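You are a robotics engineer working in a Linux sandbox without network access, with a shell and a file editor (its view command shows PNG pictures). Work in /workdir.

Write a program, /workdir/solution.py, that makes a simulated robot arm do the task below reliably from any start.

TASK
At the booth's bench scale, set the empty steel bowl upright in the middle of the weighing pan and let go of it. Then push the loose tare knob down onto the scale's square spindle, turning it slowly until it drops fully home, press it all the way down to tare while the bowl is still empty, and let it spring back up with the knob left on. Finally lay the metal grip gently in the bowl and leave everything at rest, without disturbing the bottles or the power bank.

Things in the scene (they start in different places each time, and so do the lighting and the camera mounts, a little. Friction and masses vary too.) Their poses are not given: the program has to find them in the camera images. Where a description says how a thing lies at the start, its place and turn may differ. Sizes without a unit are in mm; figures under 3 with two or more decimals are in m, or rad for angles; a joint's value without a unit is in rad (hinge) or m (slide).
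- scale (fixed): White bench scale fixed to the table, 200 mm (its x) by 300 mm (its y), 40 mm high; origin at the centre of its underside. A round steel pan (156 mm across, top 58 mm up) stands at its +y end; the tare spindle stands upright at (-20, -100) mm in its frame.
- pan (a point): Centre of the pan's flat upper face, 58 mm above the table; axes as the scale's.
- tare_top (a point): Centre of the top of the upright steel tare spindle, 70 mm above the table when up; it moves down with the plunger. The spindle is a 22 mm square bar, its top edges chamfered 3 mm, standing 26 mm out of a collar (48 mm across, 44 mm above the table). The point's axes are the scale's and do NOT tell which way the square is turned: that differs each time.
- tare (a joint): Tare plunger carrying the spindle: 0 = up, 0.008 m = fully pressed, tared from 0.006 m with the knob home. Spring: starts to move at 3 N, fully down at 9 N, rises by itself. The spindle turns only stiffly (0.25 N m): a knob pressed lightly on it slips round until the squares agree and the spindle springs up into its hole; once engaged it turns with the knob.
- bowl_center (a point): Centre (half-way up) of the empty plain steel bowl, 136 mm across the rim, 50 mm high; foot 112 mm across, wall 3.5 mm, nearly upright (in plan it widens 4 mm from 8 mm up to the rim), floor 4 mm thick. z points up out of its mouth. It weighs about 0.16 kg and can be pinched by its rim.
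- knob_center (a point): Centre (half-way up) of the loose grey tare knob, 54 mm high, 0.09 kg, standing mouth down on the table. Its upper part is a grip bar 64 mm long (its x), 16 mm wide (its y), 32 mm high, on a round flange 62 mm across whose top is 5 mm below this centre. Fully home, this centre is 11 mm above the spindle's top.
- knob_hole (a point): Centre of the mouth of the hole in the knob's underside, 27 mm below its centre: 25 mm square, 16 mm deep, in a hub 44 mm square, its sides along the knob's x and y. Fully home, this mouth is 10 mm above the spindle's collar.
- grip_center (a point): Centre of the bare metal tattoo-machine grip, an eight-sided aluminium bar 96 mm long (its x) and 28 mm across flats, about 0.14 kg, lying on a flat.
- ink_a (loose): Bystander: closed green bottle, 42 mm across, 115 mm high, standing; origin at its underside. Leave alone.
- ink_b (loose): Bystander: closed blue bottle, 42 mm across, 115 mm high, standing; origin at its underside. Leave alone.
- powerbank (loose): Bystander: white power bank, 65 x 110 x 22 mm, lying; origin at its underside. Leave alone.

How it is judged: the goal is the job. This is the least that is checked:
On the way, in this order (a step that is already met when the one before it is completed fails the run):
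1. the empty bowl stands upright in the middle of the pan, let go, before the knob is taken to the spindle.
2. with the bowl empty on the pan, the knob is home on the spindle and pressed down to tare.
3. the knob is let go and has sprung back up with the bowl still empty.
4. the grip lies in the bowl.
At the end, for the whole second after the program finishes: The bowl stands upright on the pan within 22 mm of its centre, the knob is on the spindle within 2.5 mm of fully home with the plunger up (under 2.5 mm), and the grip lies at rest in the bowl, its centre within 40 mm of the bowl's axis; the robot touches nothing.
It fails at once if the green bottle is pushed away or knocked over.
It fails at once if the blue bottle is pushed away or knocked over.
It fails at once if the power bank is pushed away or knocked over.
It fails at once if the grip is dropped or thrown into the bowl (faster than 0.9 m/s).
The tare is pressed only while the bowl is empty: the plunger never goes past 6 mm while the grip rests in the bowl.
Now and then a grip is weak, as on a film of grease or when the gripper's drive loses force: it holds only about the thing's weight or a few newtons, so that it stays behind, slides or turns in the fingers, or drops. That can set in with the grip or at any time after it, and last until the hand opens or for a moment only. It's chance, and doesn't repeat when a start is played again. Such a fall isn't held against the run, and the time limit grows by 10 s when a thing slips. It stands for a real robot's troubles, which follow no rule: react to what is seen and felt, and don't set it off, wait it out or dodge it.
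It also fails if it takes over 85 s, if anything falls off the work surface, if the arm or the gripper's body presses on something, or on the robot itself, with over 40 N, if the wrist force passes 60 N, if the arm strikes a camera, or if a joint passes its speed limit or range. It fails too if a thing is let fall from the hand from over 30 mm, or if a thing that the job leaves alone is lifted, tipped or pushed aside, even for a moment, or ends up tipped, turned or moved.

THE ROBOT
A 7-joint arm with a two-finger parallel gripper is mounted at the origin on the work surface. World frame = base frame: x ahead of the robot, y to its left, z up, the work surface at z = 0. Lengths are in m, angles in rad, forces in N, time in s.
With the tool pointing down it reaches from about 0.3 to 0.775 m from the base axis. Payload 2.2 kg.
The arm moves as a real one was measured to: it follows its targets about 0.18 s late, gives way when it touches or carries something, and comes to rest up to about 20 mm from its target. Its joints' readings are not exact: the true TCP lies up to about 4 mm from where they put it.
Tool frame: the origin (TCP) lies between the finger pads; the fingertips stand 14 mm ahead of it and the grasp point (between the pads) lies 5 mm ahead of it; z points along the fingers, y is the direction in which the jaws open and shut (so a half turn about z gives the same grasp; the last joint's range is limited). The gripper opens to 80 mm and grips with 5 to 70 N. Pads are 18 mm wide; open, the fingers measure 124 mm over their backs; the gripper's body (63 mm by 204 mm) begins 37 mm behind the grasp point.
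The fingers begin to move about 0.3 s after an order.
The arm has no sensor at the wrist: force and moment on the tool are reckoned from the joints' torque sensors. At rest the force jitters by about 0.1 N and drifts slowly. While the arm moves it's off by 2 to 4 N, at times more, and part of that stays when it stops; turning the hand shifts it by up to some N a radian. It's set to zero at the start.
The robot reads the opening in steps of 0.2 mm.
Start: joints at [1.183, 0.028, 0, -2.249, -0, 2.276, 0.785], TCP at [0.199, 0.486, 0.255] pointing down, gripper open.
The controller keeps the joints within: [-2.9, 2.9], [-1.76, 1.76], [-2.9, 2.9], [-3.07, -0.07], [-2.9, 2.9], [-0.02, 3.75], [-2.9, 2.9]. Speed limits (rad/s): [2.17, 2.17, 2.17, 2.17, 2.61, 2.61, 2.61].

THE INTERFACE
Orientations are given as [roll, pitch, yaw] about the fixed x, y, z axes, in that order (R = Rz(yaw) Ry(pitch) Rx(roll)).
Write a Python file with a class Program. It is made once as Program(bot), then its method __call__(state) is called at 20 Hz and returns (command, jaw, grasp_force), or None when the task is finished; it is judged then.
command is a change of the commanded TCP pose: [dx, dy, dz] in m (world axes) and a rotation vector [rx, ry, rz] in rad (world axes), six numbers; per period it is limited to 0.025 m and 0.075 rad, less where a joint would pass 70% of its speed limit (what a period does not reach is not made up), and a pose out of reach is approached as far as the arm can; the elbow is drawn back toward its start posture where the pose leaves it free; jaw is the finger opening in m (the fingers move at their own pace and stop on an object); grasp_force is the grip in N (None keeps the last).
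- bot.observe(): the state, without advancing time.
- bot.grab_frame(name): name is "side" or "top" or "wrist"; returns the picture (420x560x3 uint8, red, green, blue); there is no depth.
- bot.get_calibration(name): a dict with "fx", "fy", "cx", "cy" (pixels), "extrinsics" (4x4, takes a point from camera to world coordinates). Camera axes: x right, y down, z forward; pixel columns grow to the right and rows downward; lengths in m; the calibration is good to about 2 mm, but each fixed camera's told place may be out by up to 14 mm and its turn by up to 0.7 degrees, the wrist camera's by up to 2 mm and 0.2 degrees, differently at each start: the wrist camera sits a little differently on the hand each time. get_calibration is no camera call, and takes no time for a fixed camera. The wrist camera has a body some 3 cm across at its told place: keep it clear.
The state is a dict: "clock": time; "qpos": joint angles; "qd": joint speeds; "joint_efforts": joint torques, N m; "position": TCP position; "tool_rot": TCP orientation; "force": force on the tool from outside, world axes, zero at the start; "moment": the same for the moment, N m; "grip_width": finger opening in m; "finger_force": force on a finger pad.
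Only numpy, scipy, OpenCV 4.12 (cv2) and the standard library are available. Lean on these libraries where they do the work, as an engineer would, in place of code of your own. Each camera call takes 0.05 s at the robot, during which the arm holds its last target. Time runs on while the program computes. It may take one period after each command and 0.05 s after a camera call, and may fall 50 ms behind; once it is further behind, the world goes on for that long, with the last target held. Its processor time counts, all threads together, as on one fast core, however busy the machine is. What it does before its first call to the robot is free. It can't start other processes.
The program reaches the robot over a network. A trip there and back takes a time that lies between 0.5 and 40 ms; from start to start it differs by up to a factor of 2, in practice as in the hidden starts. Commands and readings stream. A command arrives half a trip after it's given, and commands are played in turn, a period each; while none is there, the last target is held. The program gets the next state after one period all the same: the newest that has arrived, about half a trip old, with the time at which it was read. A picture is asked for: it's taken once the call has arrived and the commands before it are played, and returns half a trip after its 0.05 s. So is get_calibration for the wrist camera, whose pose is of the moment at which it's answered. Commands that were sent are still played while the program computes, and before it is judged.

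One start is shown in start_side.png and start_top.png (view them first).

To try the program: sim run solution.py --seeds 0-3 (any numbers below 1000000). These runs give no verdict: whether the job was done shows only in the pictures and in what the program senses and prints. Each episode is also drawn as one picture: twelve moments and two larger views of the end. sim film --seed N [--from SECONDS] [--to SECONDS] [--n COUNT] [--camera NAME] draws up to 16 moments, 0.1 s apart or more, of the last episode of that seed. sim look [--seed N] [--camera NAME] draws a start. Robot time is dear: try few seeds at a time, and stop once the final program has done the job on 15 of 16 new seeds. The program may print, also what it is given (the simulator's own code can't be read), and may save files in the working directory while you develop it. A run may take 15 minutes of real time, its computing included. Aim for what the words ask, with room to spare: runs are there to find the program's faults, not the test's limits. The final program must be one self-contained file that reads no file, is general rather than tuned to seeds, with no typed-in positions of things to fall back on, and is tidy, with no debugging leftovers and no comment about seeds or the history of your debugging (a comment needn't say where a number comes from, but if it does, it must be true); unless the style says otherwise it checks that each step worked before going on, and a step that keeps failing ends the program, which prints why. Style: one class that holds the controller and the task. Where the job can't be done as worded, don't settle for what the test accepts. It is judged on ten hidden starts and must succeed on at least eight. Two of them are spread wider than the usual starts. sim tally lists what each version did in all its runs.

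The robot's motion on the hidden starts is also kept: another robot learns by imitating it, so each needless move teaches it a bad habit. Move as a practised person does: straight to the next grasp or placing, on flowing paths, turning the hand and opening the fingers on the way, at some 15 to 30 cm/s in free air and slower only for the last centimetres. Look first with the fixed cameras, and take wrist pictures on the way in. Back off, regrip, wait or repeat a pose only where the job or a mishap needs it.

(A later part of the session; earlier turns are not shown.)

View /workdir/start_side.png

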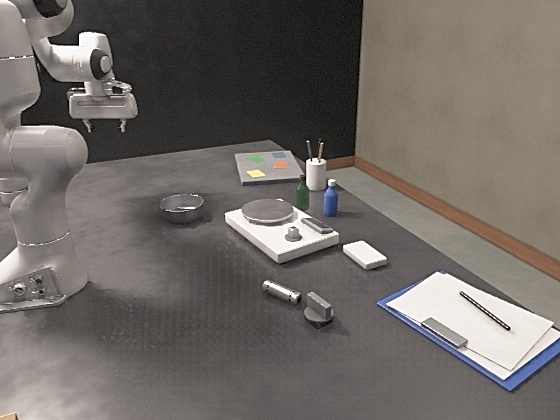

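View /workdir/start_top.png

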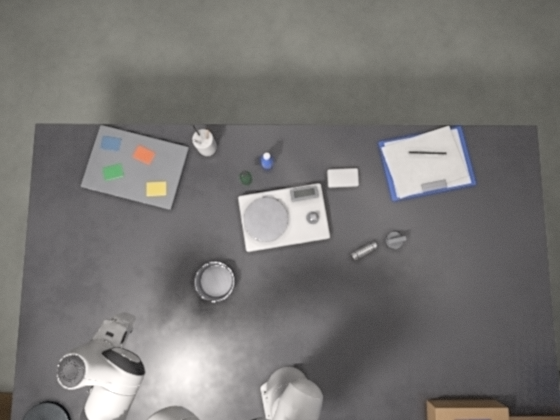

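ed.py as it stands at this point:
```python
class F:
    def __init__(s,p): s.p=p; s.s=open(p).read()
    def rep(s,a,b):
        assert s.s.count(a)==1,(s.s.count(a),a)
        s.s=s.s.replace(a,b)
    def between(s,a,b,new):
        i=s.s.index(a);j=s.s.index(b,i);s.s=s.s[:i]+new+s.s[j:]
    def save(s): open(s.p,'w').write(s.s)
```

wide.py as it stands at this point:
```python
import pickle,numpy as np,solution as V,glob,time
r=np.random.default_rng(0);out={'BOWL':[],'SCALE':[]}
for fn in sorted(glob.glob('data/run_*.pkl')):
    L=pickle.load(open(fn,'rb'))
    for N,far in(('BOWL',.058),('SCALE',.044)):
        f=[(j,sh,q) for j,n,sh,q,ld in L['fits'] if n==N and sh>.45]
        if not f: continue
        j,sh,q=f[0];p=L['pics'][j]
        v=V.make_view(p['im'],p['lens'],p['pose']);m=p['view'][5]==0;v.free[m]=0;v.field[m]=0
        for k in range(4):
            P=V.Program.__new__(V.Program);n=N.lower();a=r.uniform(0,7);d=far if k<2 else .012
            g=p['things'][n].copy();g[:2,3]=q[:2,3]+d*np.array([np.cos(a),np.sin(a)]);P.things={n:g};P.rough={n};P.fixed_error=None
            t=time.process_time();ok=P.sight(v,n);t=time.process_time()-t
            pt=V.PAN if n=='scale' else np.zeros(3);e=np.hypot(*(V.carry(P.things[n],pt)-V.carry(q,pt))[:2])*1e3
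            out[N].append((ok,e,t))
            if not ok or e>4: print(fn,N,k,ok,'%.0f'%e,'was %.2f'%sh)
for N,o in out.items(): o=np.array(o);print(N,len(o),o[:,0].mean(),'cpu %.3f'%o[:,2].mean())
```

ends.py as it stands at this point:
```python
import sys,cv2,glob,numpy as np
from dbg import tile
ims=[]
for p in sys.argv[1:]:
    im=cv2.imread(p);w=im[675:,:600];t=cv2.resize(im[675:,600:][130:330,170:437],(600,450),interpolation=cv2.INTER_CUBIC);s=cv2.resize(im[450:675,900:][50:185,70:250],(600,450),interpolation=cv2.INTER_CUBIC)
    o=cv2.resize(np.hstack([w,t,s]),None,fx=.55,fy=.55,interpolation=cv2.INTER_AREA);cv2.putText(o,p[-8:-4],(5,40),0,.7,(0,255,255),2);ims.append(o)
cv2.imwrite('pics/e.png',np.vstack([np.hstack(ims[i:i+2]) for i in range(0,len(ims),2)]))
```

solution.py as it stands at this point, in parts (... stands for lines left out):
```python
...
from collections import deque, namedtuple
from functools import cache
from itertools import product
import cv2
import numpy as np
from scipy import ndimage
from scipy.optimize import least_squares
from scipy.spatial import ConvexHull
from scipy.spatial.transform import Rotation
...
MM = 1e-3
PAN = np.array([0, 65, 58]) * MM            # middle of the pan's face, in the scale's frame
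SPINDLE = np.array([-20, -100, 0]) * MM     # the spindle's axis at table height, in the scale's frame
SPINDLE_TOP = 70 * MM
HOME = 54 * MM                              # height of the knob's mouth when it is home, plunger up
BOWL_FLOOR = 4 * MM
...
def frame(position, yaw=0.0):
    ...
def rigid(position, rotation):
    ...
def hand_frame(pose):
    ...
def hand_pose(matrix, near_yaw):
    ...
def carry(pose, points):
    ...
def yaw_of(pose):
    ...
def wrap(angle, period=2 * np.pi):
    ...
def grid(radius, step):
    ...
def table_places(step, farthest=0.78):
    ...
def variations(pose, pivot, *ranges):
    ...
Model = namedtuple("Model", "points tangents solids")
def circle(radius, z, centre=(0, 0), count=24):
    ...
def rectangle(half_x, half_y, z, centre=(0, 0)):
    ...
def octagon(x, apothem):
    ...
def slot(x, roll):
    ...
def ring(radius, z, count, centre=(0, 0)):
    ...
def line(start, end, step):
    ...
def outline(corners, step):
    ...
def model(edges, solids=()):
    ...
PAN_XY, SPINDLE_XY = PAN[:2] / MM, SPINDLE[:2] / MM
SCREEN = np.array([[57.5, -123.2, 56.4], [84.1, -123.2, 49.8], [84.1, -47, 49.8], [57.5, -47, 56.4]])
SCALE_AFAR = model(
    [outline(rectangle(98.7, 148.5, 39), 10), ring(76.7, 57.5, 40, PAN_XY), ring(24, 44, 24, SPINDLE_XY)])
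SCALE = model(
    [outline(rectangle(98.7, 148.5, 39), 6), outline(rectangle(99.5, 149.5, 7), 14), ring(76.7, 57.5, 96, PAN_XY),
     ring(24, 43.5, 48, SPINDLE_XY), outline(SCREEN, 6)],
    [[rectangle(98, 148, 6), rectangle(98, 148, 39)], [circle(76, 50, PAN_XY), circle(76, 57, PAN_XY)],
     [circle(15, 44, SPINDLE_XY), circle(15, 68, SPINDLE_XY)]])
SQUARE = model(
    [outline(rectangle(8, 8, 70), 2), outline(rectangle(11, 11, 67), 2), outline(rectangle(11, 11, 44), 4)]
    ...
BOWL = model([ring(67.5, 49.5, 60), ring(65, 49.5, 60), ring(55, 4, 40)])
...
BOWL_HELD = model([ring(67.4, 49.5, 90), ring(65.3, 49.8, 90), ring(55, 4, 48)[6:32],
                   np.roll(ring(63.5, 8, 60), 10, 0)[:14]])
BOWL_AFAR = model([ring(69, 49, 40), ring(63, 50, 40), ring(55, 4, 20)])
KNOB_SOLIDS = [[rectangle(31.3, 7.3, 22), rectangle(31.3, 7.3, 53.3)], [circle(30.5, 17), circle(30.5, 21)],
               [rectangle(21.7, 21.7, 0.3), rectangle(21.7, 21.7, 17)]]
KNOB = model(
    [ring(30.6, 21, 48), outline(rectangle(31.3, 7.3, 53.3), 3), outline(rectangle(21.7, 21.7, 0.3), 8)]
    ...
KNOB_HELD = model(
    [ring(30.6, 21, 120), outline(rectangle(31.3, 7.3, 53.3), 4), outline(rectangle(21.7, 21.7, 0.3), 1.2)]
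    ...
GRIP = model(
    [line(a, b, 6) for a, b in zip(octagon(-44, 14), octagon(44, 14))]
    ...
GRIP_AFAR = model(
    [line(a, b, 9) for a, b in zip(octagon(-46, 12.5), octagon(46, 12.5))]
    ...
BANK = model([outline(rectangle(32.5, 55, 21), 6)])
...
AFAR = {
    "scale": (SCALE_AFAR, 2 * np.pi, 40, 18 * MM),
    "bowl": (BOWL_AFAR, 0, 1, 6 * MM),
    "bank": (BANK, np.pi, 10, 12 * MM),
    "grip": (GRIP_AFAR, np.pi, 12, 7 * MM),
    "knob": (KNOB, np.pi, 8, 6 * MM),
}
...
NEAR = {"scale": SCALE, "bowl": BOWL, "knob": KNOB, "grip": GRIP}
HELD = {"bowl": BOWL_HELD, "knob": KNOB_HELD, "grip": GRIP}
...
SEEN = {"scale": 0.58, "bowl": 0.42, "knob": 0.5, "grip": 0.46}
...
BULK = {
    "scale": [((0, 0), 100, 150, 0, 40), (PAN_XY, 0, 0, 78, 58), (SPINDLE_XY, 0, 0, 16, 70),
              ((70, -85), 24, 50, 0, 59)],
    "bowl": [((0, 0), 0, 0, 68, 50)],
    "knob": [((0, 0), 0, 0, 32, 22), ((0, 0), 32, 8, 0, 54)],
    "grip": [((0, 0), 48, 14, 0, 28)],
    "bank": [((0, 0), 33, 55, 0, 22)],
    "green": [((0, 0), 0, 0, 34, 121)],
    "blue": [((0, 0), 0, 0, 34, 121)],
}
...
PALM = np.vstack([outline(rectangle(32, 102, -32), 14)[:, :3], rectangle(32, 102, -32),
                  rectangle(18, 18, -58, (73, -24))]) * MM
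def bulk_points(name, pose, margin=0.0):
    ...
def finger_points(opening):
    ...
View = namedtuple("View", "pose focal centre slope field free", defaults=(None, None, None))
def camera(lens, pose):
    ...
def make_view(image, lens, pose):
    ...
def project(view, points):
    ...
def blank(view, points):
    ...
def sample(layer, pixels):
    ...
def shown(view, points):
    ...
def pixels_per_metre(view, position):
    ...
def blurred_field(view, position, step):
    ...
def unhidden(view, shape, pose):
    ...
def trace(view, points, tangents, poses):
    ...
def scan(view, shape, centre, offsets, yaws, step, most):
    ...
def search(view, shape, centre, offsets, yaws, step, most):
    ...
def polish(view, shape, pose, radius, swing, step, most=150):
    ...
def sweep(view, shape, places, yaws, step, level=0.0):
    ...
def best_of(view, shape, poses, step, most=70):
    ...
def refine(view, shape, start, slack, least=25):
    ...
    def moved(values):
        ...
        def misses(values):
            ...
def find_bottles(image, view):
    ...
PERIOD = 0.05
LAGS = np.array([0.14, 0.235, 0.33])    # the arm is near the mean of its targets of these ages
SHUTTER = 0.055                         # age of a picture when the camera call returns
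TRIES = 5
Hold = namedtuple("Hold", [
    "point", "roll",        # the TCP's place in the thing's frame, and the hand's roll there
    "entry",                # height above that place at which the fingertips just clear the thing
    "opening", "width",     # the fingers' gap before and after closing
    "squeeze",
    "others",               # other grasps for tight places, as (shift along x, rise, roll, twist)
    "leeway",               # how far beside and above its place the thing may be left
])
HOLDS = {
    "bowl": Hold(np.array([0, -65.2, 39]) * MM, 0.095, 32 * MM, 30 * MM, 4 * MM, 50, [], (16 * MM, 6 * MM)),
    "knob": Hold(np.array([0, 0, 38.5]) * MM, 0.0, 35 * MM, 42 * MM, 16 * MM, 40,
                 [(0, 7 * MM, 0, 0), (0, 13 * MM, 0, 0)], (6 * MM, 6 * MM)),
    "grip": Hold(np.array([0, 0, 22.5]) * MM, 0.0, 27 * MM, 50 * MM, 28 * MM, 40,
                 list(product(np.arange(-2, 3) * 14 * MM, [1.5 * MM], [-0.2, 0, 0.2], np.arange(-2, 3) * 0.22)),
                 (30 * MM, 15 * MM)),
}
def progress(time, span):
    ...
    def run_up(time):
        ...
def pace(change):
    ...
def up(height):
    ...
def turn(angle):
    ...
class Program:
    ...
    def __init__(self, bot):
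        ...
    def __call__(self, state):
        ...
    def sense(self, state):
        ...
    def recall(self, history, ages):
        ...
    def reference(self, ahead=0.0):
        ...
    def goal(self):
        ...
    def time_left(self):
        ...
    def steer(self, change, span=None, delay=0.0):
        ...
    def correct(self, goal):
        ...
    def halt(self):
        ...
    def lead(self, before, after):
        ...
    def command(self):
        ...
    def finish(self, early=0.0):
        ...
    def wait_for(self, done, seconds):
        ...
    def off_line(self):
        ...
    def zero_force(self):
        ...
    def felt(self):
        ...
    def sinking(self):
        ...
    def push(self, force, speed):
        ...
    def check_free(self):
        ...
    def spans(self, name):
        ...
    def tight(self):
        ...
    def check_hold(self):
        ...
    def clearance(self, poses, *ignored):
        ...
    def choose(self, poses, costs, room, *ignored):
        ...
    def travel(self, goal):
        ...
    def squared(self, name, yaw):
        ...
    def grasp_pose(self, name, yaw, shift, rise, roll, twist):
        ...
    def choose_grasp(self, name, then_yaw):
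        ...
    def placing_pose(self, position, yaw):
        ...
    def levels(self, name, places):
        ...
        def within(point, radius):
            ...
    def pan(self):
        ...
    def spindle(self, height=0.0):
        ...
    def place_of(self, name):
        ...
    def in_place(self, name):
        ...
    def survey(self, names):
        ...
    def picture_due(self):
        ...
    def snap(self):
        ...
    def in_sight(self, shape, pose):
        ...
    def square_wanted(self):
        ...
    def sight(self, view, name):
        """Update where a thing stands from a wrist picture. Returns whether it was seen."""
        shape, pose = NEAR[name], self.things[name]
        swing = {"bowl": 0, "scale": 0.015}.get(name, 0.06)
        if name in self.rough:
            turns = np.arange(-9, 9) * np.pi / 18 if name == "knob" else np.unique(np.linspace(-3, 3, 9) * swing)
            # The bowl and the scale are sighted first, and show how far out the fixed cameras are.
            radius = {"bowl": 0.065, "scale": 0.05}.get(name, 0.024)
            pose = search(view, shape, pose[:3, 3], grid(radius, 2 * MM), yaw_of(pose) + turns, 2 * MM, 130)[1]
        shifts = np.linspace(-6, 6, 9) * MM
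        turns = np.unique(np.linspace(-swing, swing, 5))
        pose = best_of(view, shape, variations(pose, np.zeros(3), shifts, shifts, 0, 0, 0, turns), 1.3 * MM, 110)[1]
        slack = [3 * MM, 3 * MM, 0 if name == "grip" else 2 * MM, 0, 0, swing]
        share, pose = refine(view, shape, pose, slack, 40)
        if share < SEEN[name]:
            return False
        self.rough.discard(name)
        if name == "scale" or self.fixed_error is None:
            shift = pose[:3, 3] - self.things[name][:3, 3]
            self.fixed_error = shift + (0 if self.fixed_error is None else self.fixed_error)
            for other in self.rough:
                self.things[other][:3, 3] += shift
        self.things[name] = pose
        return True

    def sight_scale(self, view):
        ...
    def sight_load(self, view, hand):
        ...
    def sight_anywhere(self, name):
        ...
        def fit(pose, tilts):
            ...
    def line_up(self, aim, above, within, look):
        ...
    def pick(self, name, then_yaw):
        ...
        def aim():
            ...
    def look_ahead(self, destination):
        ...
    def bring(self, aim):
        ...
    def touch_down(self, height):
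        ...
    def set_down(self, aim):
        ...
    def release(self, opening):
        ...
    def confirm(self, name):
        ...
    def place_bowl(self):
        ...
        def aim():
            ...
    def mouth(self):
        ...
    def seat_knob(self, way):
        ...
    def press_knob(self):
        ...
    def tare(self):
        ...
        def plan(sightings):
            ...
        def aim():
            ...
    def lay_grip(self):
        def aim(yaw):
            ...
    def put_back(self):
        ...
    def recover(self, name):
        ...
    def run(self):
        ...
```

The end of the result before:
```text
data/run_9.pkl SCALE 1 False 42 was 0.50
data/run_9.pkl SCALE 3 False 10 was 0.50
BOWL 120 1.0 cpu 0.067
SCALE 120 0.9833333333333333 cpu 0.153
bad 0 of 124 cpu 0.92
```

```bash
cd /workdir && python3 - <<'E'
from ed import F
f=F('ctl.py')
f.rep('''            radius = {"bowl": 0.065, "scale": 0.05}.get(name, 0.024)
            pose = search(view, shape, pose[:3, 3], grid(radius, 2 * MM), yaw_of(pose) + turns, 2 * MM, 130)[1]
''','''            radius, step = {"bowl": (0.065, 2 * MM), "scale": (0.05, 3 * MM)}.get(name, (0.024, 2 * MM))
            pose = search(view, shape, pose[:3, 3], grid(radius, step), yaw_of(pose) + turns, step, 130)[1]
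''')
f.save()
E
cat vis.py ctl.py > solution.py; python3 wide.py; awk 'length>120' solution.py; python3 plan.py 1008 47 2>&1; sim run solution.py --seeds 1008,2000-2007 | tee last.log | grep -v "printed\|drawn"; python3 ends.py $(grep -o '/workdir/pics/film[^ ]*_200.\.png' last.log)
```

View /workdir/pics/e.png

```text
data/run_19.pkl SCALE 0 True 5 was 0.79
data/run_19.pkl SCALE 2 False 10 was 0.79
BOWL 120 1.0 cpu 0.069
SCALE 120 0.9916666666666667 cpu 0.117
Done.
1008 22.3 r0.66 grip/set_down/blue:15 grip/release/blue:15 grip/confirm/blue:15 
Done.
47 20.2 r0.71 grip/pick/knob:8 
seed 1008: ran (28.76 s, 0.53 s of it while the program computed)
  peaks (forces smoothed over 0.04 s; joint_speed as a share of its limit): {'wrist_N': 13.81, 'joint_speed': 0.4}
    Done.
seed 2000: ran (27.87 s, 0.46 s of it while the program computed)
  peaks (forces smoothed over 0.04 s; joint_speed as a share of its limit): {'wrist_N': 19.17, 'joint_speed': 0.32}
    Done.
seed 2001: ran (27.03 s, 0.57 s of it while the program computed)
  peaks (forces smoothed over 0.04 s; joint_speed as a share of its limit): {'wrist_N': 14.57, 'joint_speed': 0.37}
    Done.
seed 2002: ran (26.11 s, 0.53 s of it while the program computed)
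  peaks (forces smoothed over 0.04 s; joint_speed as a share of its limit): {'wrist_N': 14.74, 'joint_speed': 0.47}
    Done.
seed 2003: ran (27.82 s, 0.5 s of it while the program computed)
  peaks (forces smoothed over 0.04 s; joint_speed as a share of its limit): {'wrist_N': 17.46, 'joint_speed': 0.34}
    Done.
seed 2004: ran (26.9 s, 0.73 s of it while the program computed)
  peaks (forces smoothed over 0.04 s; joint_speed as a share of its limit): {'wrist_N': 16.17, 'joint_speed': 0.49}
    Done.
seed 2005: ran (28.54 s, 0.47 s of it while the program computed)
  peaks (forces smoothed over 0.04 s; joint_speed as a share of its limit): {'wrist_N': 14.9, 'joint_speed': 0.54}
    Done.
seed 2006: ran (29.24 s, 0.43 s of it while the program computed)
  peaks (forces smoothed over 0.04 s; joint_speed as a share of its limit): {'wrist_N': 15.32, 'joint_speed': 0.31}
    Done.
seed 2007: ran (27.72 s, 0.52 s of it while the program computed)
  peaks (forces smoothed over 0.04 s; joint_speed as a share of its limit): {'wrist_N': 16.03, 'joint_speed': 0.31}
    Done.
9 run
```

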